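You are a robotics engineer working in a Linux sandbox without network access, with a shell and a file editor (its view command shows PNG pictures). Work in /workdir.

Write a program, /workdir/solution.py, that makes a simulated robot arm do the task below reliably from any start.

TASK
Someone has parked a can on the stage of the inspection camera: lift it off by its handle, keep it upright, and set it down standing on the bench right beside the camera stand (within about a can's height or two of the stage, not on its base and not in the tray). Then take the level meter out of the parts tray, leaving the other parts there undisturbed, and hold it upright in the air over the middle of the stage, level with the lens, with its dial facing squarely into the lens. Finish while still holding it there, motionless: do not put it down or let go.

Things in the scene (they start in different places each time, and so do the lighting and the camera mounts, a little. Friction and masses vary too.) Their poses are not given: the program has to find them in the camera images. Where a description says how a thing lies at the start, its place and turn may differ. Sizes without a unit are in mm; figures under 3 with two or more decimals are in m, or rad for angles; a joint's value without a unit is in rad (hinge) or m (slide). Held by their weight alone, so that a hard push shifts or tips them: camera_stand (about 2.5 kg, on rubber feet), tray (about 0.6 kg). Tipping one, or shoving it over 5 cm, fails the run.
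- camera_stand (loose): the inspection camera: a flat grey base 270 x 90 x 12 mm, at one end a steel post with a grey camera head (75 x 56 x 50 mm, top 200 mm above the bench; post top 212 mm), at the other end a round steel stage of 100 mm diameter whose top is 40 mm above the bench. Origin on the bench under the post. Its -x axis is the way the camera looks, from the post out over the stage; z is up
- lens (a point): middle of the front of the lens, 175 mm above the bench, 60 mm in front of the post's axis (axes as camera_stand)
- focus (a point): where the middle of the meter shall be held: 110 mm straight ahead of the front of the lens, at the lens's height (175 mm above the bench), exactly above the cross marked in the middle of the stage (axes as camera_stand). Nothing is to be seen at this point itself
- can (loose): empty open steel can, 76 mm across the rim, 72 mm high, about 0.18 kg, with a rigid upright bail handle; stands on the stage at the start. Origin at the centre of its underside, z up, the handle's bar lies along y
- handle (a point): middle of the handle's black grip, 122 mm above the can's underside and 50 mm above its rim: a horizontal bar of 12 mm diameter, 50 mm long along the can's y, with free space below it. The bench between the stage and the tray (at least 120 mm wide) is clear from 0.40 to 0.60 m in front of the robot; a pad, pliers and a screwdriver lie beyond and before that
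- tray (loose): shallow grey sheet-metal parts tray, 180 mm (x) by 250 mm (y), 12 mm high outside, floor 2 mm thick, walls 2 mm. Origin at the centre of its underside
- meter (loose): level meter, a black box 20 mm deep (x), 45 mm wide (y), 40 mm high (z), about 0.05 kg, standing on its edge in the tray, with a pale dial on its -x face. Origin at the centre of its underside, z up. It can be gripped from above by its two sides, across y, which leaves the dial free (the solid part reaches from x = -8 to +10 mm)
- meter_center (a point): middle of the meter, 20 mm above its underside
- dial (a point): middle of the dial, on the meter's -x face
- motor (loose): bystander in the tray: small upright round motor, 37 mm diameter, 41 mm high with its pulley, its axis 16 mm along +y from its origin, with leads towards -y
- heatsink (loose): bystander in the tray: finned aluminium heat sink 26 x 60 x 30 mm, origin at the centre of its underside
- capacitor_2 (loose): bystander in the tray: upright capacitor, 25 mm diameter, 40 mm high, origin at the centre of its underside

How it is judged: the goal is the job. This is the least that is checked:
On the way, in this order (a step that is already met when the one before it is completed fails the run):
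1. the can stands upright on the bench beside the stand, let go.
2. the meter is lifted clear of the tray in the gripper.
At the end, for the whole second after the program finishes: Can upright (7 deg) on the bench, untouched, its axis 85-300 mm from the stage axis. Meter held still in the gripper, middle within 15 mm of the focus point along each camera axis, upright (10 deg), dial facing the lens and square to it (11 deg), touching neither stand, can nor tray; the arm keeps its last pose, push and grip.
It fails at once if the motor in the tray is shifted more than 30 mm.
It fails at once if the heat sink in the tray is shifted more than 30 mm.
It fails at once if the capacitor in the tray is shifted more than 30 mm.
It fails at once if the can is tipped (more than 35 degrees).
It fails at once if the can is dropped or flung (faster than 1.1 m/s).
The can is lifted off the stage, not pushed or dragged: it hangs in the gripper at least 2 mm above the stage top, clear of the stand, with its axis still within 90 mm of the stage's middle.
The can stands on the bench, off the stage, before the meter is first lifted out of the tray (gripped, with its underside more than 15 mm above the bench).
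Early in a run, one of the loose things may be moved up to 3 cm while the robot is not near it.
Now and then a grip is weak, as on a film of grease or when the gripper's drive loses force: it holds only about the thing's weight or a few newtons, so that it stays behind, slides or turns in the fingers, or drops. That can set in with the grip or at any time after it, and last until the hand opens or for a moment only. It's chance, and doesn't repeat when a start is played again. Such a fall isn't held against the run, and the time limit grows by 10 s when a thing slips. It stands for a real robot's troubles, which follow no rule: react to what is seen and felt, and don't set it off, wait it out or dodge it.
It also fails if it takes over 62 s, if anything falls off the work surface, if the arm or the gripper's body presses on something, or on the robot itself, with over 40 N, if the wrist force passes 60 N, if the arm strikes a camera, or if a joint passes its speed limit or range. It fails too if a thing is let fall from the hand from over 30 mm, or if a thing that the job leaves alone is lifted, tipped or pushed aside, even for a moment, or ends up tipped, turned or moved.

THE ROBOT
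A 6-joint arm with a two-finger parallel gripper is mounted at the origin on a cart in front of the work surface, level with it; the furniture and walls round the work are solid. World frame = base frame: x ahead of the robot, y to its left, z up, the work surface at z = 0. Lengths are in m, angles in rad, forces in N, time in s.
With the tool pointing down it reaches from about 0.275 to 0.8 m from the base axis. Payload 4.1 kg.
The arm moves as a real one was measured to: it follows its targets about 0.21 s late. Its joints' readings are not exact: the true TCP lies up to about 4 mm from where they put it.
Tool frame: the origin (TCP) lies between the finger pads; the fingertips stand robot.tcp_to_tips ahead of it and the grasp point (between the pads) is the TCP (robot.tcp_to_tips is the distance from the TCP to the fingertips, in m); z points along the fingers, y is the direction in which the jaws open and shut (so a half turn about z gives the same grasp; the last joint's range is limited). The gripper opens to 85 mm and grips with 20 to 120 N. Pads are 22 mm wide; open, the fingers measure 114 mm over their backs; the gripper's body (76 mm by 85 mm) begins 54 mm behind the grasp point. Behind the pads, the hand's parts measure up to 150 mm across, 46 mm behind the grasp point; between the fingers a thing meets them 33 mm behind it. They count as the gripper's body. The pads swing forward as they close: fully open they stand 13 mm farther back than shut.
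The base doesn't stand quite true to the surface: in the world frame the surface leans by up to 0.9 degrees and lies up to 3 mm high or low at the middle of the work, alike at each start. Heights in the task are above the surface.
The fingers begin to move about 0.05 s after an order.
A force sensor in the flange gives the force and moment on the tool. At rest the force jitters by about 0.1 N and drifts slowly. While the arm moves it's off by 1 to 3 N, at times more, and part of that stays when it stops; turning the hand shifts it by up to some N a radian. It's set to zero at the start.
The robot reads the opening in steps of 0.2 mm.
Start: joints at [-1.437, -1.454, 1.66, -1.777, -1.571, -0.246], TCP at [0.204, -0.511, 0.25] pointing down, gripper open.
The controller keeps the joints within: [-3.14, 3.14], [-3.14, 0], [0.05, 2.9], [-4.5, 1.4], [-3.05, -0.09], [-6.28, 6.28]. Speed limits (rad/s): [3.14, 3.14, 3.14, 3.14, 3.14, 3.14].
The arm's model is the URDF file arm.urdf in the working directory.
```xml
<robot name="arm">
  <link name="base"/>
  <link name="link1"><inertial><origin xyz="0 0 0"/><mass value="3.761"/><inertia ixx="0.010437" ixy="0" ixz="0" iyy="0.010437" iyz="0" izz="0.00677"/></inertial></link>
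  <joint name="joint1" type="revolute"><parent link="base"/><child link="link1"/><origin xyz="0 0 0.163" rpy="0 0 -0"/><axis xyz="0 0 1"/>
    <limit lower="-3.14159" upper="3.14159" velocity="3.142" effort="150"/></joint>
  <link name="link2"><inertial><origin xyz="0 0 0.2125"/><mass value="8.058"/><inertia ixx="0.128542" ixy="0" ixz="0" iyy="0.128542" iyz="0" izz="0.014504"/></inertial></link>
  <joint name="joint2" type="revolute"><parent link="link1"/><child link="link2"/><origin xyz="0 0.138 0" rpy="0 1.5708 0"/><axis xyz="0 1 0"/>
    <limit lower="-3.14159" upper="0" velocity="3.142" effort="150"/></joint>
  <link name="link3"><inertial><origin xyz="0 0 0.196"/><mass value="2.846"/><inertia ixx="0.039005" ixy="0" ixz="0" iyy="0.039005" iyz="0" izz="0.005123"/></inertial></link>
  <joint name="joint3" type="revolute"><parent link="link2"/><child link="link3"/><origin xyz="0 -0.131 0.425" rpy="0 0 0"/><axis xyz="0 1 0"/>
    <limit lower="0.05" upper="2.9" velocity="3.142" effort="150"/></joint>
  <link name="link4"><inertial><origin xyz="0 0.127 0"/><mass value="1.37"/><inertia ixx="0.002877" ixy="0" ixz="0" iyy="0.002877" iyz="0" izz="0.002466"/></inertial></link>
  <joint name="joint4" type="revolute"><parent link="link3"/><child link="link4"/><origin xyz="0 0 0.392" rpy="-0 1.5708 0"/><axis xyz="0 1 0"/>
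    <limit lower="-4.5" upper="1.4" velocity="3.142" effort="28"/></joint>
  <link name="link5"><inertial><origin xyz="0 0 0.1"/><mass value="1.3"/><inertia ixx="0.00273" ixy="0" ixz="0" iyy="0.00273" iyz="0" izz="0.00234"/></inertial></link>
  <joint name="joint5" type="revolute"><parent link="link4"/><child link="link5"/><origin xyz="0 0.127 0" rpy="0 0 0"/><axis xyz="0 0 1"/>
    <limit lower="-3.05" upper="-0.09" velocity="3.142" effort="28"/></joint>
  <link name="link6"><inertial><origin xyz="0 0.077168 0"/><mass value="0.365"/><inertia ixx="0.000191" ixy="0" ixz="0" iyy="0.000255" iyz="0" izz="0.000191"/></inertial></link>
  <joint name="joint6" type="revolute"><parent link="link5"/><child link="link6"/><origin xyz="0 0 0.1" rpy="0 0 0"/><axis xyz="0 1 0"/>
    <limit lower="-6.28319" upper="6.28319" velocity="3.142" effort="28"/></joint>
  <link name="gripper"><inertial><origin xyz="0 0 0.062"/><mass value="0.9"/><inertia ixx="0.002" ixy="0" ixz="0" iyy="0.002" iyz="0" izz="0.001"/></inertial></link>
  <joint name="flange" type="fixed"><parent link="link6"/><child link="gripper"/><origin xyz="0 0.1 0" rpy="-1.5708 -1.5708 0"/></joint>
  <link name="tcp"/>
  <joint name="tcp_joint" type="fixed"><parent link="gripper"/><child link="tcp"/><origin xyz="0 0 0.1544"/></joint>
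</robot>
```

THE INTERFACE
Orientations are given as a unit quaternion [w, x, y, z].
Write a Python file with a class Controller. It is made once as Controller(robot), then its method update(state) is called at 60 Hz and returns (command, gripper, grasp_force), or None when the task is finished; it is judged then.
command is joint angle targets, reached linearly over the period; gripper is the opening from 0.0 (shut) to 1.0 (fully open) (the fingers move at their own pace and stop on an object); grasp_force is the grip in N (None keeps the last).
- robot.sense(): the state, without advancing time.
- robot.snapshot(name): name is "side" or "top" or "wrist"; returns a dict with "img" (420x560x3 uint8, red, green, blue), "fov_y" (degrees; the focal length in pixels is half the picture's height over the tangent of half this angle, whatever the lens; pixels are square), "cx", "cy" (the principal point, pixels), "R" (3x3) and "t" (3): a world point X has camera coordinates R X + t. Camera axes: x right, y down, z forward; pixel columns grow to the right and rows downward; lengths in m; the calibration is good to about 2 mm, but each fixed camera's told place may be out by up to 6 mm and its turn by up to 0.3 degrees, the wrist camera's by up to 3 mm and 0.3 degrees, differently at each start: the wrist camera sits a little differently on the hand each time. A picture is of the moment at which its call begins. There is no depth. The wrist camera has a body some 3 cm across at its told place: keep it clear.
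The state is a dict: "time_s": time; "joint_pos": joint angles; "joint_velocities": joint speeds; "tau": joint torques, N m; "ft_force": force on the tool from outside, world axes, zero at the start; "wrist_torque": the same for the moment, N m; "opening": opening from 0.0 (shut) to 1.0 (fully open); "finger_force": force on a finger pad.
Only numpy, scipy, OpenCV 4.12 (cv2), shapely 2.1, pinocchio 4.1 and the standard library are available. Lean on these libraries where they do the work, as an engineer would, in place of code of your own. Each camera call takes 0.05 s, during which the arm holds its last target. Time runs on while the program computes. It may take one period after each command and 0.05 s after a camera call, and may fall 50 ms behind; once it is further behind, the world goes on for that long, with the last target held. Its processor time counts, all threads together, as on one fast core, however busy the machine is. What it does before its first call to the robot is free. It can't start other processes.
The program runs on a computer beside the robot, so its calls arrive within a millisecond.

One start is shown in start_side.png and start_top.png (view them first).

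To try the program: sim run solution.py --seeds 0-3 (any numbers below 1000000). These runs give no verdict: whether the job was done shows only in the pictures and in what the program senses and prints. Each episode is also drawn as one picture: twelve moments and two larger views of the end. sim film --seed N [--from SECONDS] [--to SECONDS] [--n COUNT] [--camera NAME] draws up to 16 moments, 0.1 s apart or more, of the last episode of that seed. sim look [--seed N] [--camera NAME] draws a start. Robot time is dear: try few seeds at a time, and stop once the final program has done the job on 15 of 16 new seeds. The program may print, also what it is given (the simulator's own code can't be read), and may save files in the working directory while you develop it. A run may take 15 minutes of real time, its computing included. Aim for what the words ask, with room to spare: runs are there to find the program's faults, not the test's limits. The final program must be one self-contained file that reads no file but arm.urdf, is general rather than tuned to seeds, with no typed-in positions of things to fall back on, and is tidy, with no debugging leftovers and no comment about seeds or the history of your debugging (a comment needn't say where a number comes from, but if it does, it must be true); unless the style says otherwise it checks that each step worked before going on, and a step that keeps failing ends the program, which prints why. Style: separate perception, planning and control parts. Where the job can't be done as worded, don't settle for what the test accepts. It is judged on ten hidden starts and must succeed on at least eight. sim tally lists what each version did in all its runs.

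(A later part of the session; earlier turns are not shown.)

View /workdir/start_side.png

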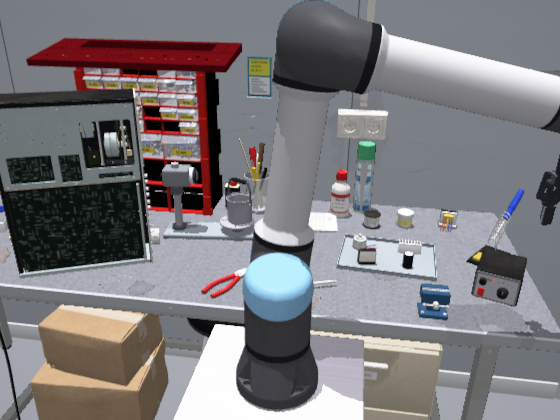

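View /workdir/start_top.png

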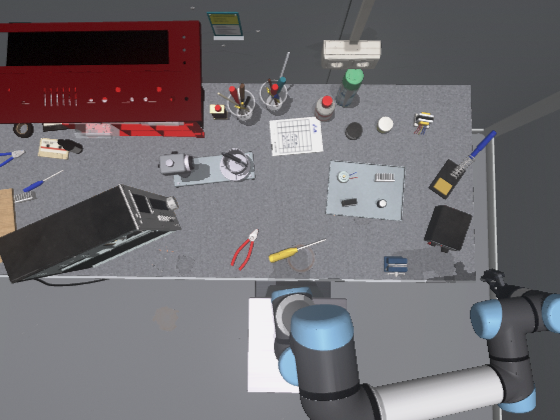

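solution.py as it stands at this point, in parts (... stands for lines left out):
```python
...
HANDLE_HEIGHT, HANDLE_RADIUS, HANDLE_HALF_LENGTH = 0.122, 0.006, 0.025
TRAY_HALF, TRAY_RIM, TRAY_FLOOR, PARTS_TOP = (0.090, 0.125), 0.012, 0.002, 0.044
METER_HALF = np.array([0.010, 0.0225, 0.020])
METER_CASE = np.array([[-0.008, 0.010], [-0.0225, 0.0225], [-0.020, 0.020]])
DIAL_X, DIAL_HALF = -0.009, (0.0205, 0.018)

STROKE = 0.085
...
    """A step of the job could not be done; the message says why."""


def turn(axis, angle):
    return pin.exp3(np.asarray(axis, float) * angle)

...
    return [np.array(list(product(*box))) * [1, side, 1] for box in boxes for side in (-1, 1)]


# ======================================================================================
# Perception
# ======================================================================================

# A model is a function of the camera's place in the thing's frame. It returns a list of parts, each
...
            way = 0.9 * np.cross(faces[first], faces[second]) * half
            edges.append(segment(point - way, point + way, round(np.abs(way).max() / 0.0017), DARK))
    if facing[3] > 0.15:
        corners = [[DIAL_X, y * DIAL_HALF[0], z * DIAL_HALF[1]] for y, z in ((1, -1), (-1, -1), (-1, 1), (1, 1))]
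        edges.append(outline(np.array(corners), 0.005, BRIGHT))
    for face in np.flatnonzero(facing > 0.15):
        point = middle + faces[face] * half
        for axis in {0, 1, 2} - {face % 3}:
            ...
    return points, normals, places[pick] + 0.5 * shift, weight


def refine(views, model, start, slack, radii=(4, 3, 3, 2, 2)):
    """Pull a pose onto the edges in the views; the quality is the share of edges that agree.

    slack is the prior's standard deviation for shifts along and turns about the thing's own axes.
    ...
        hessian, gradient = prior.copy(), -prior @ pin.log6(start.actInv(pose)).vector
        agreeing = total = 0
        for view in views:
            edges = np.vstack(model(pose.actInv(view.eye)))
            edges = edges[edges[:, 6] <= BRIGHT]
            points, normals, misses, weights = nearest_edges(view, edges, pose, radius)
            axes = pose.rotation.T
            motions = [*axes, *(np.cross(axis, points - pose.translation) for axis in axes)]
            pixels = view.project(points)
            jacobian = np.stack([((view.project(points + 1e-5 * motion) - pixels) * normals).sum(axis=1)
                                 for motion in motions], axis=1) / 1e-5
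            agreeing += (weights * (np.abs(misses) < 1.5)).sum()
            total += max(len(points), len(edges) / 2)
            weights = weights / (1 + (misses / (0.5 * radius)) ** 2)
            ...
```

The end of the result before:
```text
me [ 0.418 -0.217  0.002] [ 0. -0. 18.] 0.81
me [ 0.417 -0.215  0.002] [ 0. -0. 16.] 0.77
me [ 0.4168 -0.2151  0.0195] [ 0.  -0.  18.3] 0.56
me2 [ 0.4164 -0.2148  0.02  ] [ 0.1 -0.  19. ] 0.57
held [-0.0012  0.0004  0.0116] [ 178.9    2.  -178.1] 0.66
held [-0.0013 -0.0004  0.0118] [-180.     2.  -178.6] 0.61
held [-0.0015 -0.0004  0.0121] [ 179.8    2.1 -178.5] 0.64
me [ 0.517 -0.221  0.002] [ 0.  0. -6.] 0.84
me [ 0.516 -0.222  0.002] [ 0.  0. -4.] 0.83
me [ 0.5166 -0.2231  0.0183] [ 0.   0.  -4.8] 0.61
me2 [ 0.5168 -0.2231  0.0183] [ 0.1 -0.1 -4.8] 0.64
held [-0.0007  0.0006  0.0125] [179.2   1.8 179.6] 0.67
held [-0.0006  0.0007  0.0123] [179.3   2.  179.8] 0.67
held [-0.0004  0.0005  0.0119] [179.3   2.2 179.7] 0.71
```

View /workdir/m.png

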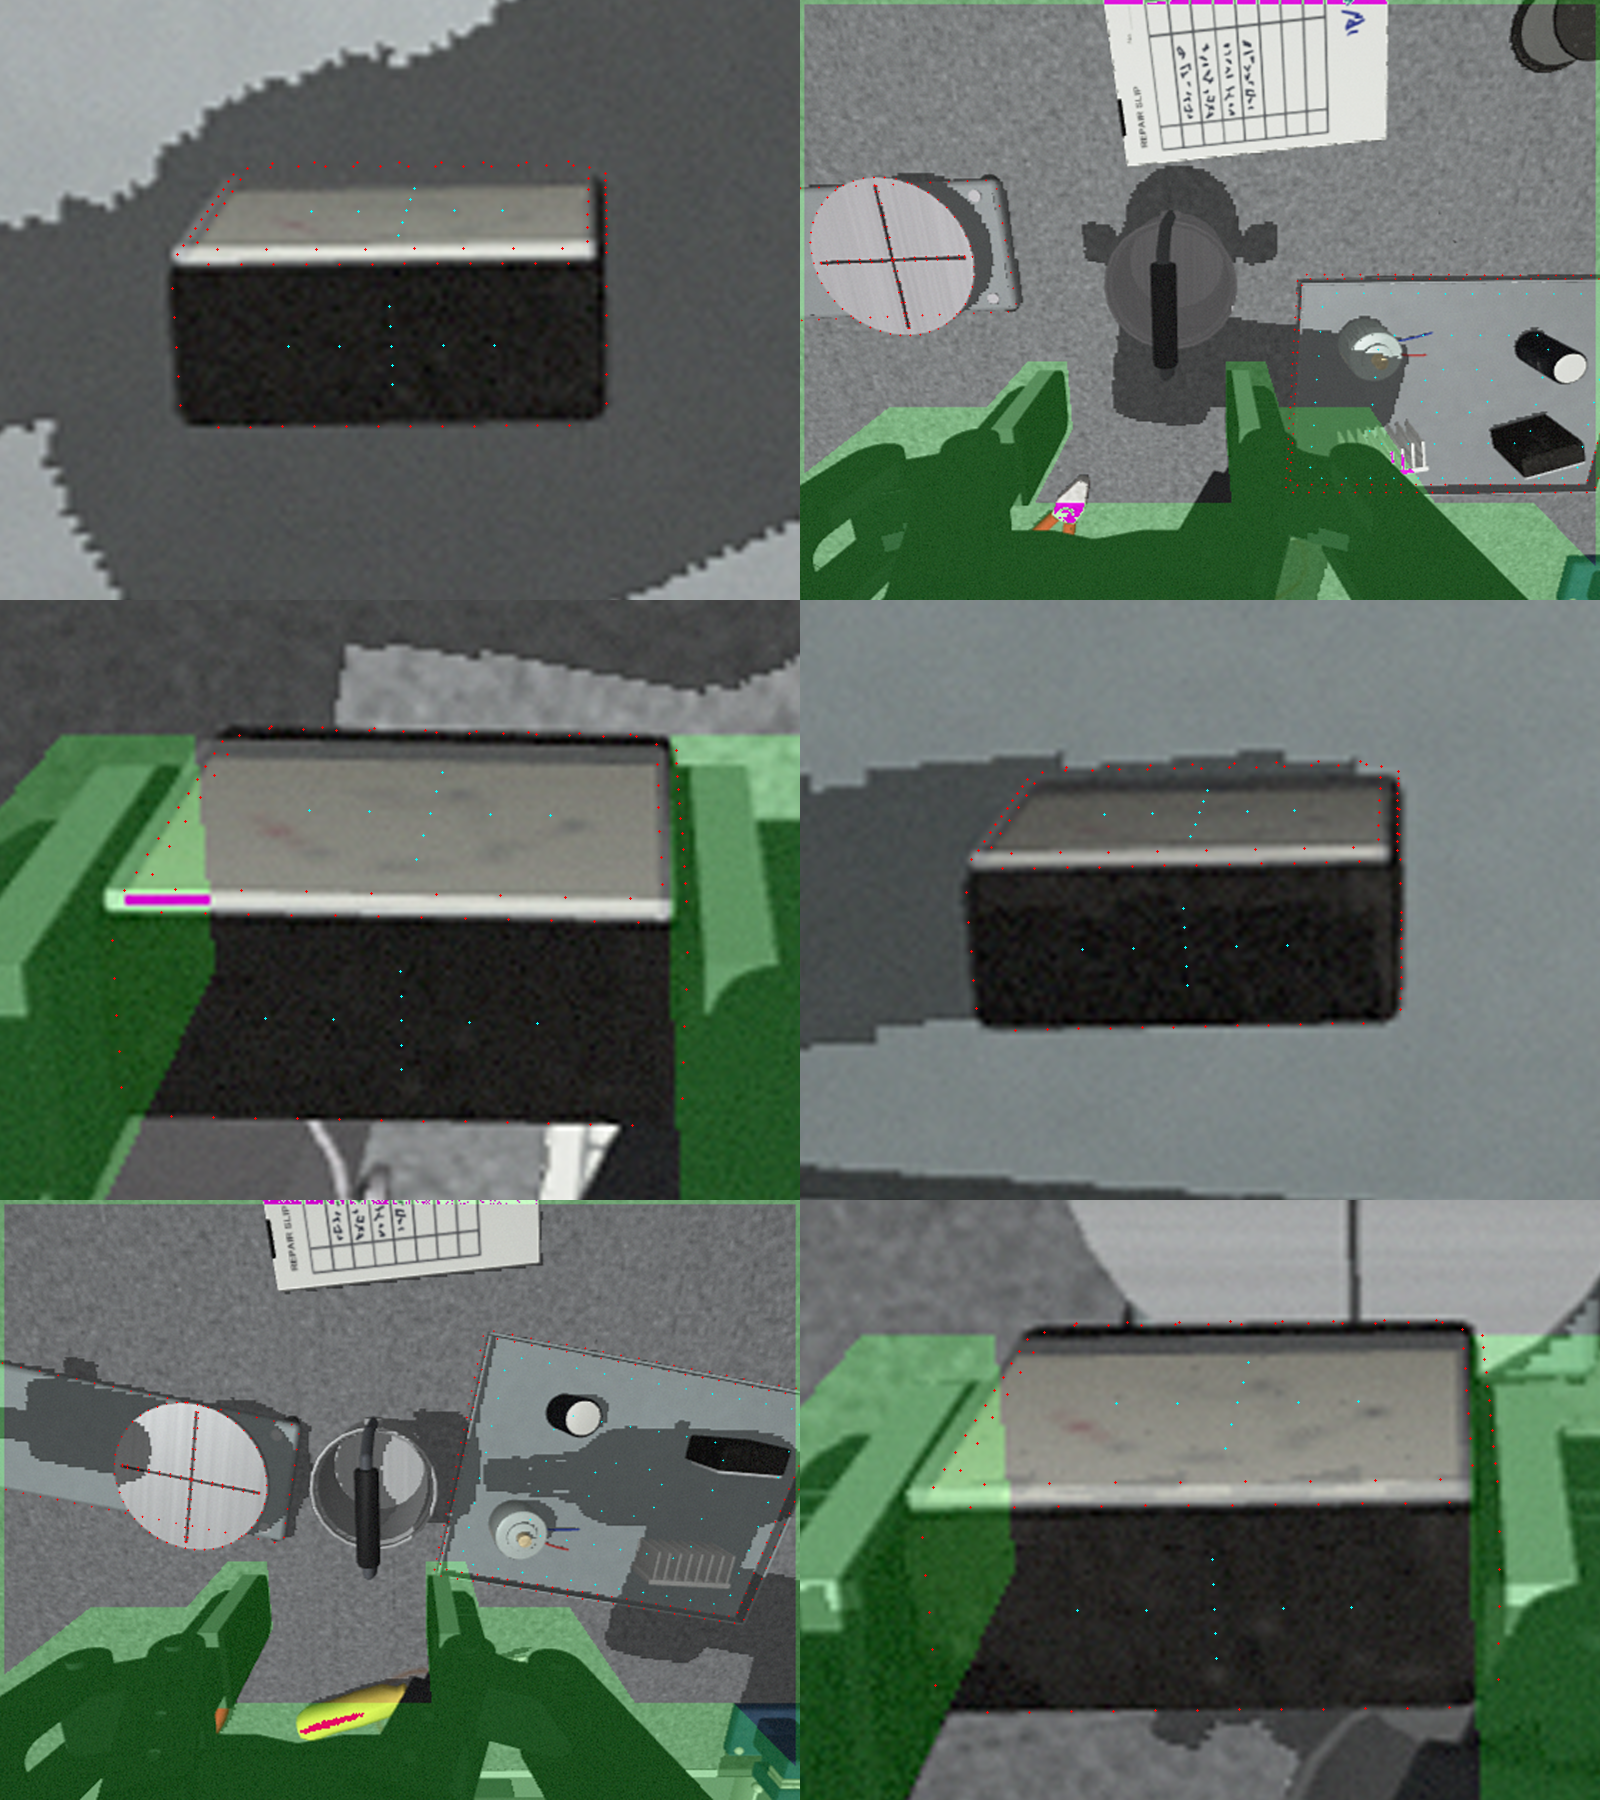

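```bash
cd /workdir; python3 - <<'E'
s=open('solution.py').read()
s=s.replace("[[-0.008, 0.010], [-0.0225, 0.0225], [-0.020, 0.020]])","[[-0.008, 0.0097], [-0.022, 0.022], [-0.0197, 0.0197]])  # less its rounding")
s=s.replace("DIAL_X, DIAL_HALF = -0.009, (0.0205, 0.018)","DIAL_X, DIAL_HALF = -0.008, (0.0207, 0.017)")
s=s.replace('''        corners = [[DIAL_X, y * DIAL_HALF[0], z * DIAL_HALF[1]] for y, z in ((1, -1), (-1, -1), (-1, 1), (1, 1))]
        edges.append(outline(np.array(corners), 0.005, BRIGHT))
''','''        corners = np.c_[np.full(4, DIAL_X), np.multiply([(1, -1), (-1, -1), (-1, 1), (1, 1)], DIAL_HALF)]
        edges += [segment(corners[k], corners[(k + 1) % 4], 8, BRIGHT)
                  for k, neighbour in enumerate((5, 4, 2, 1)) if facing[neighbour] <= 0]
''')
s=s.replace('''def refine(''','''def tone_agreement(view, samples, pose):
    samples = samples[samples[:, 6] >= BLACK]
    if len(samples) == 0:
        return 1.0
    black = view.sample(view.black, view.project(apply(pose, samples[:, :3])))
    return np.where(samples[:, 6] == BLACK, black, 1 - black).mean()


def refine(''')
s=s.replace('''            edges = np.vstack(model(pose.actInv(view.eye)))
            edges = edges[edges[:, 6] <= BRIGHT]
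''','''            samples = np.vstack(model(pose.actInv(view.eye)))
            edges = samples[samples[:, 6] <= BRIGHT]
''').replace("(np.abs(misses) < 1.5)).sum()","(np.abs(misses) < 1.5)).sum() * tone_agreement(view, samples, pose)")
s=s.replace("the quality is the share of edges that agree.","the quality is the share of samples that agree.")
s=s.replace('''def turn(axis''','''class Setback(Exception):
    """Something went wrong that another try may put right."""


def turn(axis''')
s=s.replace('''# ======================================================================================
# Perception''','''@dataclass
class Scene:
    """What is known of the things' poses."""
    stand: pin.SE3
    tray: pin.SE3
    can: pin.SE3
    meter: pin.SE3 | None = None

    @property
    def stage(self):
        return self.stand.act(np.array([STAGE_X, 0, STAGE_TOP]))

    def base_shape(self):
        return shapely.Polygon(apply(self.stand, rectangle(BASE_X, BASE_HALF_WIDTH, 0))[:, :2])

    def stage_shape(self):
        return shapely.Point(self.stage[:2]).buffer(STAGE_RADIUS)

    def tray_shape(self):
        return shapely.Polygon(apply(self.tray, rectangle((-TRAY_HALF[0], TRAY_HALF[0]), TRAY_HALF[1], 0))[:, :2])

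    def head_corners(self):
        span = LENS_X[0], HEAD_X[1]
        return apply(self.stand, np.vstack([rectangle(span, 0.040, z) for z in (0.145, POST_TOP)]))

    def can_corners(self):
        rim = circle(0, 0, CAN_RADIUS + 0.003, 12, EITHER)[:, :3]
        handle = rectangle((-0.009, 0.009), CAN_RADIUS + 0.004, HANDLE_HEIGHT + HANDLE_RADIUS)
        return apply(self.can, np.vstack([rim, rim + CAN_HEIGHT * UP])), apply(self.can, handle)

    def ground(self, point):
        """The point on the surface that would carry a thing standing at this place."""
        for shape, height in ((self.stage_shape(), STAGE_TOP), (self.base_shape(), BASE_TOP),
                              (self.tray_shape(), TRAY_FLOOR)):
            if shapely.contains_xy(shape, *point[:2]):
                return np.r_[point[:2], height]
        return np.r_[point[:2], 0.0]


# ======================================================================================
# Perception''',1)
s+='''

def best_of(fits):
    return max(fits, key=lambda fit: fit.quality)


def along_ray(view, point, height):
    """The point at the given height that the camera sees in line with this one."""
    return view.eye + (point - view.eye) * (height - view.eye[2]) / (point[2] - view.eye[2])


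def locate_layout(view):
    """Rough poses of the stand, the tray and the can from the overhead picture."""
    centre = np.r_[WORK_CENTRE, 0]
    stand = search(view, stand_model, centre, WORK_REACH, fan(0, 180, 3), 0.0035)
    tray = search(view, tray_model, centre, WORK_REACH, fan(0, 90, 2), 0.0035)
    stage = stand.pose.act(np.array([STAGE_X, 0, STAGE_TOP]))
    can = search(view, can_model, stage, 0.03, fan(0, 90, 6), 0.002)
    for name, fit in (("camera stand", stand), ("tray", tray), ("can", can)):
        if fit.quality < 0.25:
            raise Setback(f"the {name} is not to be seen from above")
    return Scene(stand.pose, tray.pose, can.pose)


def locate_stand(view, guess):
    """The stand, from a close picture of its empty stage."""
    stage = np.array([STAGE_X, 0, 0])
    about_stage = placed(empty_stage_model, level_pose(-stage, 0))
    rough = search(view, about_stage, guess.act(stage), 0.05, fan(yaw_of(guess), 12, 2), 0.0015)
    return refine([view], empty_stage_model, rough.pose * level_pose(-stage, 0),
                  [0.01, 0.01, 0.002, 0.003, 0.003, 0.1])


def locate_tray(view, guess):
    return search(view, tray_model, guess.translation, 0.046, fan(yaw_of(guess), 10, 2), 0.002)


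def locate_can(view, scene, fallen):
    """The can near its last known place; after a fall it may rest at any level, or lean."""
    guess = scene.can.translation
    heights = (0.0, BASE_TOP, STAGE_TOP) if fallen else (scene.ground(guess)[2],)
    lean = 0.05 if fallen else 0.01
    fits = []
    for height in heights:
        rough = search(view, can_model, np.r_[guess[:2], height], 0.06, fan(0, 90, 4), 0.0015)
        fits.append(refine([view], can_model, rough.pose, [0.01, 0.01, 0.001, lean, lean, 0.1]))
    return best_of(fits)


def locate_meter(view, scene, centre, reach, attitudes):
    """The meter within reach of centre, resting in one of the given attitudes."""
    for body in (scene.head_corners(), np.vstack(scene.can_corners())):
        view.hide(body)
    areas = [(np.r_[centre[:2], TRAY_FLOOR], reach)]
    if np.linalg.norm((scene.stage - centre)[:2]) < np.max(reach) + STAGE_RADIUS:
        areas.append((scene.stage, STAGE_RADIUS))
    fits = []
    for attitude, (middle, extent) in product(attitudes, areas):
        model = placed(meter_model, attitude)
        seen = search(view, model, middle, extent, fan(0, 180, 10), 0.002).pose * attitude
        ground = scene.ground(seen.translation)
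        ground[:2] = along_ray(view, seen.translation, ground[2] + attitude.translation[2])[:2]
        rough = search(view, model, ground, 0.008, fan(0, 180, 5), 0.001)
        fine = refine([view], model, rough.pose, [0.005, 0.005, 0.001, 0.003, 0.003, 0.1])
        fits.append(Fit(fine.pose * attitude, np.sqrt(rough.quality * fine.quality)))
    return best_of(fits)


def right_way_up(view, meter, before_fall):
    """Settle which end of a fallen meter is its top, as its outline is the same either way.

    The red end of the scale tells, if the dial is in sight; else the smaller turn is taken.
    """
    choices = [meter, meter * pin.SE3(turn((1, 0, 0), np.pi), np.zeros(3))]
    if unit(meter.actInv(view.eye))[0] < -0.2:
        redness = cv2.blur(view.colour[..., 0].astype(np.float32) - view.colour[..., 1], (3, 3))
        patch = list(product([DIAL_X], np.linspace(-0.017, -0.008, 12), np.linspace(-0.008, 0.012, 20)))
        first, second = (np.percentile(view.sample(redness, view.project(apply(pose, patch))), 95)
                         for pose in choices)
        if abs(first - second) > 3:
            return choices[int(second > first)]
    return min(choices, key=lambda pose: angle_between(pose, before_fall))


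def slip_between(first, second):
    """How far two poses of the meter in the hand differ: the mean shift of its corners."""
    corners = np.array(list(product((-1, 1), repeat=3))) * METER_HALF
    return np.linalg.norm(apply(first, corners) - apply(second, corners), axis=1).mean()


def locate_held_meter(view, tool, expected):
    """The meter's pose in the tool frame; the pads only let it slide and turn in their plane."""
    def fit_from(slide, angle):
        start = pin.SE3(turn((0, 1, 0), np.radians(angle)), slide * UP) * expected
        pose, quality = refine([view], meter_model, tool * start,
                               [0.002, 0.002, 0.004, 0.01, 0.06, 0.02], radii=(8, 5, 3, 2, 2))
        return Fit(tool.actInv(pose), quality)

    fit = fit_from(0, 0)
    if fit.quality > 0.5 and slip_between(fit.pose, expected) < 0.002:
        return fit
    others = [fit_from(slide, angle) for slide in (0, 0.006, 0.012, 0.018) for angle in (0, -15, 15, -30, 30)]
    other = best_of(others)
    return other if other.quality > fit.quality + 0.05 else fit


# ======================================================================================
# Planning
# ======================================================================================

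CAN_GAP, METER_MARGIN = 0.048, 0.024  # jaw opening for the handle; opening beyond the meter's width
CAN_LIFT, METER_LIFT = 0.028, 0.018
CAN_VIEW_HEIGHT, METER_VIEW_HEIGHT, SURVEY_HEIGHT = 0.22, 0.155, 0.26
METER_GRASP = pin.SE3(turn(UP, np.pi) @ TOOL_DOWN, np.array([0.001, 0, 0.007]))  # camera on the dial's side


class Pace(NamedTuple):
    speed: float
    acceleration: float
    turn_rate: float


BRISK, CAREFUL = Pace(0.7, 2.2, 2.6), Pace(0.35, 1.0, 1.6)


class Kinematics:
    def __init__(self):
        self.model = pin.buildModelFromUrdf("arm.urdf")
        self.data = self.model.createData()
        self.tcp = self.model.getFrameId("tcp")

    def pose(self, joints):
        pin.framesForwardKinematics(self.model, self.data, np.asarray(joints, float))
        return self.data.oMf[self.tcp].copy()

    def solve(self, goal, joints):
        """The joint angles near the given ones that put the tool at the goal, or None."""
        for _ in range(40):
            pose = self.pose(joints)
            error = np.r_[goal.translation - pose.translation, pin.log3(goal.rotation @ pose.rotation.T)]
            if np.abs(error).max() < 1e-5:
                inside = (joints > self.model.lowerPositionLimit + 0.05) & \\
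                         (joints < self.model.upperPositionLimit - 0.05)
                return joints if inside.all() else None
            jacobian = pin.computeFrameJacobian(self.model, self.data, joints, self.tcp, pin.LOCAL_WORLD_ALIGNED)
            step = np.linalg.lstsq(jacobian, error, rcond=1e-4)[0]
            joints = joints + step / max(1, np.abs(step).max() / 0.4)
        return None


def plan_path(kinematics, joints, goals, pace):
    """Joint targets, one per period, along straight minimum-jerk legs with rounded corners."""
    start = previous = kinematics.pose(joints)
    legs, end, last_duration, last_joint = [], 0.0, 0.0, joints[5]
    for goal in goals:
        shift, spin = goal.translation - previous.translation, pin.log3(goal.rotation @ previous.rotation.T)
        last_joint += heading(goal.translation) - heading(previous.translation)
        if abs(spin[2]) > 1 and abs(last_joint - spin[2]) > 5.5:
            spin *= 1 - 2 * np.pi / np.linalg.norm(spin)  # the other way round spares the last joint's range
        last_joint -= spin[2]
        distance, angle = np.linalg.norm(shift), np.linalg.norm(spin)
        duration = max(0.25, 1.875 * distance / pace.speed, np.sqrt(5.8 * distance / pace.acceleration),
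                       1.875 * angle / pace.turn_rate, np.sqrt(1.5 * angle / pace.turn_rate))
        begin = end - 0.4 * min(duration, last_duration)
        legs.append((begin, duration, shift, spin))
        end, last_duration, previous = begin + duration, duration, goal

    times = np.linspace(0, end, max(8, int(end * 20)))
    knots = [joints]
    for time in times[1:]:
        pose = start
        for begin, duration, shift, spin in legs:
            u = np.clip((time - begin) / duration, 0, 1)
            share = u ** 3 * (10 - 15 * u + 6 * u * u)
            pose = pin.SE3(pin.exp3(share * spin) @ pose.rotation, pose.translation + share * shift)
        knots.append(kinematics.solve(pose, knots[-1]))
        if knots[-1] is None:
            raise StepFailed(f"the arm cannot reach {pose.translation.round(3)}")
    spline = CubicSpline(times, knots, bc_type="clamped")
    stretch = max(1, np.abs(spline(times, 1)).max() / (0.8 * kinematics.model.velocityLimit.min()))
    return spline(np.linspace(0, end, int(end * stretch / PERIOD) + 2)[1:])


def tool_down(position, yaw):
    return pin.SE3(turn(UP, yaw) @ TOOL_DOWN, np.array(position, float))


def at_height(pose, height):
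    return shifted(pose, (height - pose.translation[2]) * UP)


def nearer_half_turn(pose, current):
    """Of the two tool poses that give the same grasp, the one nearer the current pose."""
    return min(pose, pose * level_pose((0, 0, 0), np.pi), key=lambda choice: angle_between(choice, current))


def plan_handle_grasp(can, current):
    """Jaws across the handle's bar; the tool follows the can's axis only if that clearly leans."""
    grasp = can * tool_down(HANDLE_HEIGHT * UP, np.pi / 2)
    if tilt_of(can) < np.radians(5):
        grasp = tool_down(grasp.translation, yaw_of(grasp))
    return nearer_half_turn(grasp, current)


def room_round_can(scene, places):
    """Gaps from a can at these places to the stand and to the tray."""
    points = shapely.points(places)
    stand = scene.base_shape().union(scene.stage_shape())
    return shapely.distance(points, stand) - CAN_RADIUS, shapely.distance(points, scene.tray_shape()) - CAN_RADIUS


def plan_can_parking(scene, current):
    """The tool pose that stands the can on the clear bench next to the stage, towards the tray."""
    stage = scene.stage[:2]
    way = heading(scene.tray.translation[:2] - stage)
    places = np.array([stage + distance * np.array([np.cos(angle), np.sin(angle)])
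                       for distance in np.arange(0.10, 0.17, 0.003) for angle in fan(way, 45, 3)])
    to_stand, to_tray = room_round_can(scene, places)
    to_clutter = np.minimum(places[:, 0] - CLEAR_STRIP_X[0], CLEAR_STRIP_X[1] - places[:, 0]) - CAN_RADIUS
    # The tray's side gets more room, as the hand will work there later.
    comfort = np.min([to_stand / 0.028, to_tray / 0.045, (to_clutter + 0.005) / 0.020], axis=0).clip(max=1)
    best = np.argmax(comfort - np.linalg.norm(places - stage, axis=1))
    if comfort[best] <= 0:
        raise StepFailed("there is no room for the can between the stand and the tray")
    height = scene.stand.translation[2] + HANDLE_HEIGHT
    return nearer_half_turn(tool_down(np.r_[places[best], height], way + np.pi / 2), current)


def can_is_parked(scene):
    place = scene.can.translation[:2]
    return (tilt_of(scene.can) < np.radians(5) and min(room_round_can(scene, place)) > 0.002
            and np.linalg.norm(place - scene.stage[:2]) < 0.19)


def plan_survey(point, yaw, height=SURVEY_HEIGHT):
    """A tool pose from which the wrist camera sees round the point, clear of the fingers."""
    return tool_down(np.r_[point[:2], height] - turn(UP, yaw) @ [0.03, 0, 0], yaw)


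def hand_points(gap):
    """Points on the fingers, the gripper's body, the wrist camera and the wrist, in the tool frame."""
    boxes = finger_boxes(gap) + [np.array(box) for box in (
        [(-0.038, -0.043, -0.160), (0.038, 0.043, -0.054)],
        [(0.052, -0.002, -0.143), (0.092, 0.039, -0.103)],
        [(-0.045, -0.045, -0.310), (0.045, 0.045, -0.160)])]
    return np.array([point for box in boxes
                     for point in product(*np.linspace(box.min(axis=0), box.max(axis=0), 4).T)])


def clearance(scene, tool, gap):
    """The hand's least distance from the stand's head and post and from the can."""
    points = apply(tool, hand_points(gap))
    least = np.inf
    for corners in (scene.head_corners(), *scene.can_corners()):
        shape = shapely.MultiPoint(corners[:, :2]).convex_hull
        aside = shapely.distance(shapely.points(points[:, :2]), shape)
        above = points[:, 2] - corners[:, 2].max()
        least = min(least, np.where(aside > 0, np.maximum(aside, above), above).min())
    return least


def raised_clear(scene, tool, gap):
    while clearance(scene, tool, gap) < 0.012:
        tool = shifted(tool, 0.015 * UP)
    return tool


def plan_meter_grasp(meter):
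    return level_pose(meter.translation, yaw_of(meter)) * METER_GRASP


def plan_presentation(scene, held):
    """The tool pose that puts the held meter at the focus, upright, with its dial to the lens."""
    return level_pose(scene.stand.act(FOCUS), yaw_of(scene.stand) + np.pi) * held.inverse()


def plan_way_round_can(scene, start, goal):
    """Waypoints at the goal's height that keep the carried meter from passing over the open can."""
    start = at_height(start, goal.translation[2])
    line = shapely.LineString([start.translation[:2], goal.translation[:2]])
    can = shapely.Point(scene.can.translation[:2])
    berth = 0.095
    if line.length < berth or line.distance(can) > berth:
        return [start, goal]
    across = np.cross(UP, unit(goal.translation - start.translation))
    across *= 1 if across @ (start.translation - scene.can.translation) > 0 else -1
    beside = np.r_[scene.can.translation[:2], goal.translation[2]] + berth * across
    return [start, pin.SE3(pin.SE3.Interpolate(start, goal, 0.5).rotation, beside), goal]


def plan_standing_up(scene, meter):
    """Tool poses to take a fallen meter aslant and to stand it on the stage, and its width in the jaws.

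    The quarter turn is shared between the two poses. Over the stage the tool leans to the
    side of the robot and the tray, where nothing tall stands but the can.
    """
    top = unit(meter.rotation[:, 2] * [1, 1, 0])
    jaw = np.cross(UP, top)
    width = 2 * np.abs(jaw @ meter.rotation) @ METER_HALF
    half_height = np.abs(meter.rotation[2]) @ METER_HALF
    gap = width + METER_MARGIN
    in_tray = shapely.contains_xy(scene.tray_shape(), *meter.translation[:2])
    to_tray = heading(scene.tray.translation - scene.stage)
    to_robot = np.sign(np.cross(scene.tray.translation - scene.stage, -scene.stage)[2])
    options = []
    for lean, side in product(np.radians((30, 37) if in_tray else (30, 37, 45)), (1, -1)):
        back = np.cos(lean) * UP + np.sin(lean) * top
        height = 0.004 + 0.017 * np.cos(lean) + 0.011 * np.sin(lean)  # keeps the pads' corners off the ground
        pick = pin.SE3(np.c_[np.cross(back, side * jaw), side * jaw, -back],
                       meter.translation + back * max(0.007, (height - half_height) / np.cos(lean)))
        pick_room = clearance(scene, pick, gap)
        upright = level_pose(scene.stage + METER_HALF[2] * UP, yaw_of(meter)) * meter.actInv(pick)
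        upright = pin.SE3((level_pose((0, 0, 0), 0) * meter.actInv(pick)).rotation, meter.actInv(pick).translation)
        for swing in np.radians((0, 15, 30, 45, 60)):
            yaw = to_tray + to_robot * swing - heading(-upright.rotation[:, 2])
            place = level_pose(scene.stage + METER_HALF[2] * UP, yaw) * upright
            room = min(pick_room, clearance(scene, place, gap))
            options.append((min(room, 0.015) - 0.003 * swing + 0.005 * lean, room, pick, place))
    _, room, pick, place = max(options, key=lambda option: option[0])
    if room < -0.003:
        raise StepFailed("the fallen meter lies where the hand cannot get at it")
    return pick, place, width


# ======================================================================================
# Control
# ======================================================================================

CAN_FORCE, METER_FORCE = 35.0, 50.0
TOUCH_FORCE, BUMP_FORCE = 3.5, 15.0
TOUCH_SPEED = 0.014
TRIES = 5


class Arm:
    """Motion and gripper primitives. They are generators that yield once per control period."""

    def __init__(self, state):
        self.kinematics = Kinematics()
        self.state = state
        self.target = np.array(state["joint_pos"], float)
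        self.opening, self.force = 1.0, CAN_FORCE
        self.held_gap = None  # the jaws' gap on the thing in the hand, if there is one
        self.usual_force = np.array(state["ft_force"], float)

    @property
    def pose(self):
        return self.kinematics.pose(self.target)

    @property
    def measured_pose(self):
        return self.kinematics.pose(self.state["joint_pos"])

    @property
    def gap(self):
        return self.state["opening"] * STROKE

    @property
    def grip_is_weak(self):
        return self.state["finger_force"] < 0.5 * self.force

    def halt(self):
        self.target = np.array(self.state["joint_pos"], float)

    def tick(self, guarded=True):
        """Let one period pass, watching for a lost load and for a bump."""
        yield
        jolt = self.state["ft_force"] - self.usual_force
        self.usual_force += 0.04 * jolt
        if self.held_gap is not None and self.gap < self.held_gap - 0.005:
            self.held_gap = None
            raise Setback("the load slipped out of the fingers")
        if guarded and np.linalg.norm(jolt) > BUMP_FORCE:
            self.halt()
            self.usual_force += jolt
            if self.held_gap is not None:
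                raise StepFailed("the load bumped into something")
            raise Setback("the hand bumped into something")

    def wait(self, seconds, guarded=True):
        for _ in range(round(seconds / PERIOD)):
            yield from self.tick(guarded)

    def settle(self, tolerance=0.0015):
        for _ in range(round(1.0 / PERIOD)):
            if np.abs(self.target - self.state["joint_pos"]).max() < tolerance:
                return
            yield from self.tick()
        raise StepFailed("the arm does not follow its target")

    def move(self, *goals, pace=BRISK):
        for self.target in plan_path(self.kinematics, self.target, goals, pace):
            yield from self.tick()
        yield from self.settle()

    def lower_to_touch(self, lowest):
        """Creep down until the load is felt to land, or the tool is at the lowest height."""
        pose, forces = self.pose, [self.state["ft_force"][2]]
        for height in np.arange(pose.translation[2], lowest, -TOUCH_SPEED * PERIOD):
            joints = self.kinematics.solve(at_height(pose, height), self.target)
            if joints is None:
                raise StepFailed("the arm cannot reach down to the surface")
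            self.target = joints
            yield from self.tick(guarded=False)
            forces.append(self.state["ft_force"][2])
            if forces[-1] - np.median(forces[-40:]) > TOUCH_FORCE:
                self.halt()
                break
        yield from self.wait(0.2, guarded=False)

    def set_gap(self, gap):
        self.opening, self.held_gap = min(1.0, gap / STROKE), None

    def release(self, gap):
        self.set_gap(gap)
        for _ in range(round(1.2 / PERIOD)):
            yield from self.tick(guarded=False)
            if self.gap > gap - 0.002:
                self.usual_force = np.array(self.state["ft_force"], float)
                return
        raise StepFailed("the gripper does not open")

    def grasp(self, width, force):
        """Close until the jaws rest, and check that they hold something of this width firmly."""
        self.opening, self.force = 0.0, force
        gaps = []
        while len(gaps) < 14 or (gaps[-7] - gaps[-1] > 0.0003 and len(gaps) < 90):
            yield from self.tick(guarded=False)
            gaps.append(self.gap)
        if abs(self.gap - width) > 0.005:
            raise Setback(f"the jaws closed to {self.gap * 1000:.0f} mm in place of {width * 1000:.0f} mm")
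        if self.grip_is_weak:
            raise Setback("the grip is weak")
        self.held_gap = self.gap


class Job:
    """The task's steps, each checked and tried again after a setback."""

    def __init__(self, robot, arm):
        self.robot, self.arm = robot, arm
        self.scene = None
        self.can_fell = False
        self.meter_fell = False
        self.meter_lost = False

    def run(self):
        yield from self.persist("finding the things", self.find_things)
        yield from self.persist("parking the can", self.park_can)
        yield from self.persist("presenting the meter", self.present_meter)

    def persist(self, name, step):
        for _ in range(TRIES):
            try:
                return (yield from step())
            except Setback as setback:
                print(f"{self.arm.state['time_s']:.1f} s, {name}: {setback}")
        raise StepFailed(f"{name} went wrong {TRIES} times")

    def look(self):
        """The wrist camera's view without the fingers, and the tool pose it was taken at."""
        state = self.robot.sense()
        view = View(self.robot.snapshot("wrist"))
        tool = self.arm.kinematics.pose(state["joint_pos"])
        for corners in finger_boxes(state["opening"] * STROKE):
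            view.hide(apply(tool, corners))
        return view, tool

    def go_empty_handed(self, goal, gap):
        """Let go, rise straight up if need be, and travel to the goal."""
        if self.arm.gap < gap - 0.002:
            yield from self.arm.release(gap)
        here = self.arm.pose
        height = min(goal.translation[2], CAN_VIEW_HEIGHT)
        rise = [at_height(here, height)] if here.translation[2] < height - 0.01 else []
        self.arm.set_gap(gap)
        yield from self.arm.move(*rise, goal)

    def find_things(self):
        yield from self.arm.tick()
        self.scene = locate_layout(View(self.robot.snapshot("top")))

    # ---- the can

    def park_can(self):
        yield from self.find_can()
        if not can_is_parked(self.scene):
            yield from self.carry_can()
            yield from self.find_can()
            if not can_is_parked(self.scene):
                raise Setback("the can does not stand upright on the free bench")

    def find_can(self):
        scene = self.scene
        above = plan_handle_grasp(scene.can, self.arm.pose)
        height = scene.ground(scene.can.translation)[2] + CAN_VIEW_HEIGHT + 0.03 * self.can_fell
        yield from self.go_empty_handed(tool_down(np.r_[above.translation[:2], height], yaw_of(above)), CAN_GAP)
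        view, _ = self.look()
        fit = locate_can(view, scene, self.can_fell)
        if fit.quality < 0.3:
            self.can_fell = True
            raise Setback("no upright can is to be seen")
        scene.can, self.can_fell = fit.pose, False

    def carry_can(self):
        arm, scene = self.arm, self.scene
        grasp = plan_handle_grasp(scene.can, arm.pose)
        yield from arm.move(shifted(grasp, 0.045 * UP), grasp)
        yield from arm.grasp(2 * HANDLE_RADIUS, CAN_FORCE)
        try:
            # The lift is longer than the pads, so a can that stays behind is noticed by the jaws closing.
            height = max(grasp.translation[2], HANDLE_HEIGHT + STAGE_TOP - 0.010) + CAN_LIFT
            yield from arm.move(tool_down(np.r_[grasp.translation[:2], height], yaw_of(grasp)), pace=CAREFUL)
            if arm.grip_is_weak:
                yield from arm.lower_to_touch(grasp.translation[2])
                raise Setback("the grip went weak")
            yield from arm.move(at_height(plan_can_parking(scene, arm.pose), height), pace=CAREFUL)
            self.survey_parking()
            parking = plan_can_parking(scene, arm.pose)
            yield from arm.move(at_height(parking, height - 0.010), shifted(parking, 0.024 * UP), pace=CAREFUL)
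            yield from arm.lower_to_touch(parking.translation[2] - 0.012)
        except Setback:
            self.can_fell = True
            raise
        finally:
            tool = arm.measured_pose
            scene.can = level_pose(scene.ground(tool.translation), yaw_of(tool) + np.pi / 2)

    def survey_parking(self):
        """Measure the stand and the tray afresh while the can hangs between them."""
        scene = self.scene
        view, tool = self.look()
        scene.can = tool * tool_down(HANDLE_HEIGHT * UP, np.pi / 2).inverse()
        view.hide(np.vstack(scene.can_corners()))
        stand, tray = locate_stand(view, scene.stand), locate_tray(view, scene.tray)
        if stand.quality > 0.45:
            scene.stand = stand.pose
        if tray.quality > 0.27:
            scene.tray = tray.pose

    # ---- the meter

    def present_meter(self):
        yield from self.find_meter()
        if tilt_of(self.scene.meter) > np.radians(135):
            raise StepFailed("the meter has landed on its head")
        if tilt_of(self.scene.meter) > np.radians(45):
            yield from self.carrying(self.stand_meter_up())
            yield from self.find_meter()
            if tilt_of(self.scene.meter) > np.radians(45):
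                raise Setback("the meter did not stay upright")
        yield from self.carrying(self.carry_meter())

    def carrying(self, step):
        """Run a step that handles the meter; if it is dropped, note where."""
        try:
            yield from step
        except Setback:
            if self.held is not None:
                self.scene.meter = self.arm.measured_pose * self.held
                self.meter_fell = self.meter_lost = True
            raise
        finally:
            self.held = None

    def survey_meter(self):
        """Look for the meter from high up: in the tray at first, later round the place where it fell."""
        scene = self.scene
        if scene.meter is None:
            yield from self.go_empty_handed(plan_survey(scene.tray.translation, yaw_of(scene.tray) + np.pi), STROKE)
            view, _ = self.look()
            tray = locate_tray(view, scene.tray)
            if tray.quality > 0.3:
                scene.tray = tray.pose
            fit = locate_meter(view, scene, scene.tray.translation, TRAY_HALF, [STANDING])
        else:
            survey = plan_survey(scene.meter.translation, yaw_of(self.arm.pose), SURVEY_HEIGHT + 0.04)
            yield from self.go_empty_handed(survey, STROKE)
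            view, _ = self.look()
            fit = locate_meter(view, scene, scene.meter.translation, 0.13, [STANDING, *FALLEN])
        if fit.quality < 0.4:
            raise Setback("the meter is not to be seen")
        scene.meter = fit.pose if scene.meter is None else right_way_up(view, fit.pose, scene.meter)
        self.meter_lost = False

    def find_meter(self):
        """Measure the meter from close above, from the dial's side if that faces sideways."""
        scene = self.scene
        if scene.meter is None or self.meter_lost:
            yield from self.survey_meter()
        for turned in (False, True):
            dial = -scene.meter.rotation[:, 0]
            sideways = abs(dial[2]) < 0.5
            height = scene.ground(scene.meter.translation)[2] / 2 + METER_VIEW_HEIGHT
            above = tool_down(np.r_[scene.meter.translation[:2], height],
                              heading(dial) if sideways else yaw_of(self.arm.pose))
            if not turned:
                above = nearer_half_turn(above, self.arm.pose)
            yield from self.go_empty_handed(raised_clear(scene, above, STROKE), STROKE)
            view, tool = self.look()
            attitudes = [STANDING, *FALLEN] if self.meter_fell else [STANDING]
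            fit = locate_meter(view, scene, scene.meter.translation, 0.04, attitudes)
            if fit.quality < 0.45:
                self.meter_fell = self.meter_lost = True
                raise Setback("the meter is not where it was expected")
            scene.meter = right_way_up(view, fit.pose, scene.meter) if self.meter_fell else fit.pose
            dial = -scene.meter.rotation[:, 0]
            if abs(dial[2]) > 0.5 or dial @ tool.rotation[:, 0] > 0.7:
                return
        raise Setback("the meter's dial is not to be seen")

    def take_meter(self, grasp, width):
        if clearance(self.scene, grasp, width + METER_MARGIN) < -0.005:
            raise StepFailed("the meter stands where the hand cannot get at it")
        self.arm.set_gap(width + METER_MARGIN)
        above = raised_clear(self.scene, shifted(grasp, 0.10 * UP), STROKE)
        yield from self.arm.move(at_height(grasp, max(above.translation[2], 0.14)), grasp, pace=CAREFUL)
        yield from self.arm.grasp(width, METER_FORCE)
        self.held = grasp.actInv(self.scene.meter)

    def put_meter_down(self, tool, spare):
        """Land the held meter, which would just touch down with the tool at the given pose."""
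        yield from self.arm.move(at_height(tool, max(self.arm.pose.translation[2], tool.translation[2] + spare)),
                                 shifted(tool, spare * UP), pace=CAREFUL)
        yield from self.arm.lower_to_touch(tool.translation[2] - 0.005)
        self.scene.meter, self.held = self.arm.pose * self.held, None
        self.meter_fell = True
        yield from self.arm.release(self.arm.gap + METER_MARGIN)

    def stand_meter_up(self):
        pick, place, width = plan_standing_up(self.scene, self.scene.meter)
        yield from self.take_meter(pick, width)
        height = raised_clear(self.scene, at_height(pick, 0.17), width).translation[2]
        upright = [tool_down(np.r_[pose.translation[:2], height], heading(pose.rotation[:, 1]) + np.pi / 2)
                   for pose in (pick, place)]
        yield from self.arm.move(at_height(pick, height - 0.03), *upright, at_height(place, height), pace=CAREFUL)
        yield from self.put_meter_down(place, 0.010)

    def check_held(self):
        """Measure the meter in the hand; return the view, the tool pose and how far it has slipped."""
        view, tool = self.look()
        fit = locate_held_meter(view, tool, self.held)
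        if fit.quality < 0.25:
            return view, tool, np.inf
        slip, self.held = slip_between(fit.pose, self.held), fit.pose
        return view, tool, slip

    def carry_meter(self):
        arm, scene = self.arm, self.scene
        grasp = plan_meter_grasp(scene.meter)
        yield from self.take_meter(grasp, 2 * METER_HALF[1])
        self.check_held()
        yield from arm.move(shifted(grasp, METER_LIFT * UP), pace=CAREFUL)
        if self.check_held()[2] > 0.002 or arm.grip_is_weak:
            yield from self.put_meter_down(shifted(grasp, 0.004 * UP), METER_LIFT - 0.004)
            raise Setback("the meter slid as it was lifted")

        yield from arm.move(*plan_way_round_can(scene, arm.pose, plan_presentation(scene, self.held)), pace=CAREFUL)
        steady_looks = 0
        for _ in range(6):
            view, tool, slip = self.check_held()
            view.hide(apply(tool * self.held, list(product(*METER_CASE))))
            stand = locate_stand(view, scene.stand)
            if stand.quality > 0.45:
                scene.stand = stand.pose
            if slip > 0.003 or arm.grip_is_weak:
                standing = level_pose(scene.stage + METER_HALF[2] * UP, yaw_of(scene.stand) + np.pi)
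                yield from self.put_meter_down(standing * self.held.inverse(), 0.012)
                raise Setback("the meter slid in the fingers")
            goal = plan_presentation(scene, self.held)
            steady_looks = steady_looks + 1 if slip < 0.001 else 0
            if slip_between(tool * self.held, goal * self.held) > 0.0025:
                yield from arm.move(goal, pace=CAREFUL)
            elif steady_looks >= 2 and stand.quality > 0.45:
                return
            yield from arm.wait(0.15)
        raise StepFailed("the meter could not be confirmed steady at the focus")


class Controller:
    def __init__(self, robot):
        self.arm = Arm(robot.sense())
        self.steps = Job(robot, self.arm).run()

    def update(self, state):
        self.arm.state = state
        try:
            next(self.steps)
        except StopIteration:
            print(f"Done after {state['time_s']:.1f} s: the meter is held at the focus.")
            return None
        except StepFailed as failure:
            print(f"Giving up after {state['time_s']:.1f} s: {failure}.")
            return None
        return self.arm.target, self.arm.opening, self.arm.force
'''
s=s.replace('''        upright = level_pose(scene.stage + METER_HALF[2] * UP, yaw_of(meter)) * meter.actInv(pick)
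        upright = pin.SE3((level_pose((0, 0, 0), 0) * meter.actInv(pick)).rotation, meter.actInv(pick).translation)
''','''        upright = meter.actInv(pick)
''').replace("        self.meter_lost = False\n\n    def run","        self.meter_lost = False\n        self.held = None  # the meter's pose in the tool frame while it is gripped\n\n    def run")
open('solution.py','w').write(s)
E
cat > dev/hook.py <<'E'


# ---------------- development logging (appended to a copy of the solution) ----------------
import pickle as _pk, time as _tm
np.set_printoptions(precision=4,suppress=True)
_LOG=[]; _TR=[]; _NOW=[0]
def _wrap(name):
    f=globals()[name]
    def g(*a,**k):
        t=_tm.process_time(); r=f(*a,**k)
        print(f'  [{_NOW[0]:.1f}] {name}',r.pose.translation,np.degrees(pin.rpy.matrixToRpy(r.pose.rotation)).round(1),'q=%.2f'%r.quality,'cpu %.2f'%(_tm.process_time()-t)); return r
    globals()[name]=g
for _n in 'locate_stand locate_tray locate_can locate_meter locate_held_meter'.split(): _wrap(_n)
class _Robot:
    def __init__(s,r): s.r=r
    def sense(s): return s.r.sense()
    def snapshot(s,n):
        st=s.r.sense(); c=s.r.snapshot(n); _LOG.append(dict(c,name=n,st=st)); return c
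_Base=Controller
class Controller(_Base):
    def __init__(s,r): s.rr=_Robot(r); super().__init__(s.rr); s.left=INJECT and dict(INJECT)
    def update(s,st):
        _NOW[0]=st['time_s']
        try: c=super().update(st)
        except Exception:
            import traceback; traceback.print_exc(); print(traceback.format_exc()); c=None
        _TR.append((st,s.arm.target.copy()))
        if c is None:
            s.rr.snapshot('side'); s.rr.snapshot('wrist')
            f='data/r_%d.pkl'%int(abs(_LOG[0]['t'][0])*1e5); _pk.dump((_LOG,_TR),open(f,'wb')); print(f)
        elif s.left: c=inject(s,st,c)
        return c
INJECT=None
E
cat solution.py dev/hook.py > dev/run.py; sim run dev/run.py --seeds 3-5
```

```text
seed 3: ran (23.34 s, 0.51 s of it while the program computed)
  peaks (forces smoothed over 0.04 s; joint_speed as a share of its limit): {'wrist_N': 11.58, 'joint_speed': 0.61}
  printed:
      [3.1] locate_can [0.5649 0.2277 0.041 ] [ 0.  -0.3 78.6] q=0.58 cpu 0.04
      [6.6] locate_stand [0.5594 0.4041 0.0048] [-0.1  0.  92.1] q=0.85 cpu 0.04
      [6.6] locate_tray [ 0.456 -0.153  0.   ] [ 0. -0.  0.] q=0.34 cpu 0.01
      [11.4] locate_can [0.4561 0.1744 0.0015] [-0.  -0.7 74.3] q=0.64 cpu 0.04
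      [14.2] locate_tray [ 0.454 -0.157  0.   ] [ 0. -0.  0.] q=0.71 cpu 0.02
      [14.2] locate_meter [ 0.4178 -0.2154  0.0217] [-0.  -0.  17.7] q=0.83 cpu 0.06
      [15.4] locate_meter [ 0.4164 -0.2152  0.0222] [ 0.  -0.  18.4] q=0.69 cpu 0.06
      [17.2] locate_held_meter [0.0011 0.0002 0.0077] [ 179.6    2.2 -179.6] q=0.91 cpu 0.00
      [17.9] locate_held_meter [0.001  0.0002 0.0078] [ 179.4    2.3 -179.5] q=0.90 cpu 0.00
      [21.7] locate_held_meter [0.001  0.0002 0.0079] [ 179.1    2.3 -179.3] q=0.88 cpu 0.00
      [21.7] locate_stand [0.5561 0.4026 0.0037] [-0.   0.  92.6] q=0.83 cpu 0.04
      [21.9] locate_held_meter [0.001  0.0002 0.0078] [ 178.9    2.3 -179.2] q=0.89 cpu 0.00
      [21.9] locate_stand [0.5584 0.4028 0.0038] [-0.   0.  91.9] q=0.82 cpu 0.04
    Done after 21.9 s: the meter is held at the focus.
    data/r_6280.pkl
seed 4: ran (6.5 s, 0.5 s of it while the program computed)
  peaks (forces smoothed over 0.04 s; joint_speed as a share of its limit): {'wrist_N': 2.71, 'joint_speed': 0.53}
  printed:
      [2.8] locate_can [0.5067 0.1491 0.04  ] [ 0.  -0.6 65.7] q=0.64 cpu 0.05
    Giving up after 5.1 s: there is no room for the can between the stand and the tray.
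    data/r_6341.pkl
seed 5: ran (22.7 s, 0.48 s of it while the program computed)
  peaks (forces smoothed over 0.04 s; joint_speed as a share of its limit): {'wrist_N': 13.36, 'joint_speed': 0.78}
  printed:
      [2.7] locate_can [0.5087 0.1125 0.0401] [ 0.  -0.5 59.5] q=0.78 cpu 0.04
      [6.4] locate_stand [ 0.5268  0.29   -0.0002] [-0.1 -0.  83.9] q=0.89 cpu 0.03
      [6.4] locate_tray [ 0.544  -0.2205  0.    ] [ 0.  0. -8.] q=0.48 cpu 0.02
      [11.2] locate_can [ 0.4554 -0.0001 -0.0005] [  0.4   0.2 -84.2] q=0.77 cpu 0.04
      [14.3] locate_tray [ 0.54   -0.2245  0.    ] [ 0.  0. -8.] q=0.63 cpu 0.01
      [14.3] locate_meter [ 0.5872 -0.1727  0.0219] [ 0.  -0.   6.7] q=0.79 cpu 0.06
      [15.4] locate_meter [ 0.5864 -0.1722  0.0218] [ 0.  -0.1  5.8] q=0.76 cpu 0.06
      [17.1] locate_held_meter [0.0004 0.0003 0.009 ] [ 179.8    2.2 -179.6] q=0.80 cpu 0.06
      [17.8] locate_held_meter [0.0007 0.0007 0.0083] [ 179.5    2.3 -179.4] q=0.86 cpu 0.00
      [20.6] locate_held_meter [0.0008 0.0007 0.0081] [ 179.2    2.5 -179.3] q=0.84 cpu 0.00
      [20.6] locate_stand [ 0.5246  0.2918 -0.0009] [-0.   0.  83.9] q=0.86 cpu 0.04
      [21.2] locate_held_meter [0.0008 0.0007 0.008 ] [ 179.1    2.5 -179.2] q=0.83 cpu 0.00
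      [21.2] locate_stand [ 0.5246  0.2918 -0.0007] [-0.   0.  83.9] q=0.86 cpu 0.04
    Done after 21.2 s: the meter is held at the focus.
    data/r_6338.pkl
seed 3 drawn, picture: /workdir/pics/film_9_3.png
seed 4 drawn, picture: /workdir/pics/film_9_4.png
seed 5 drawn, picture: /workdir/pics/film_9_5.png
3 run
```

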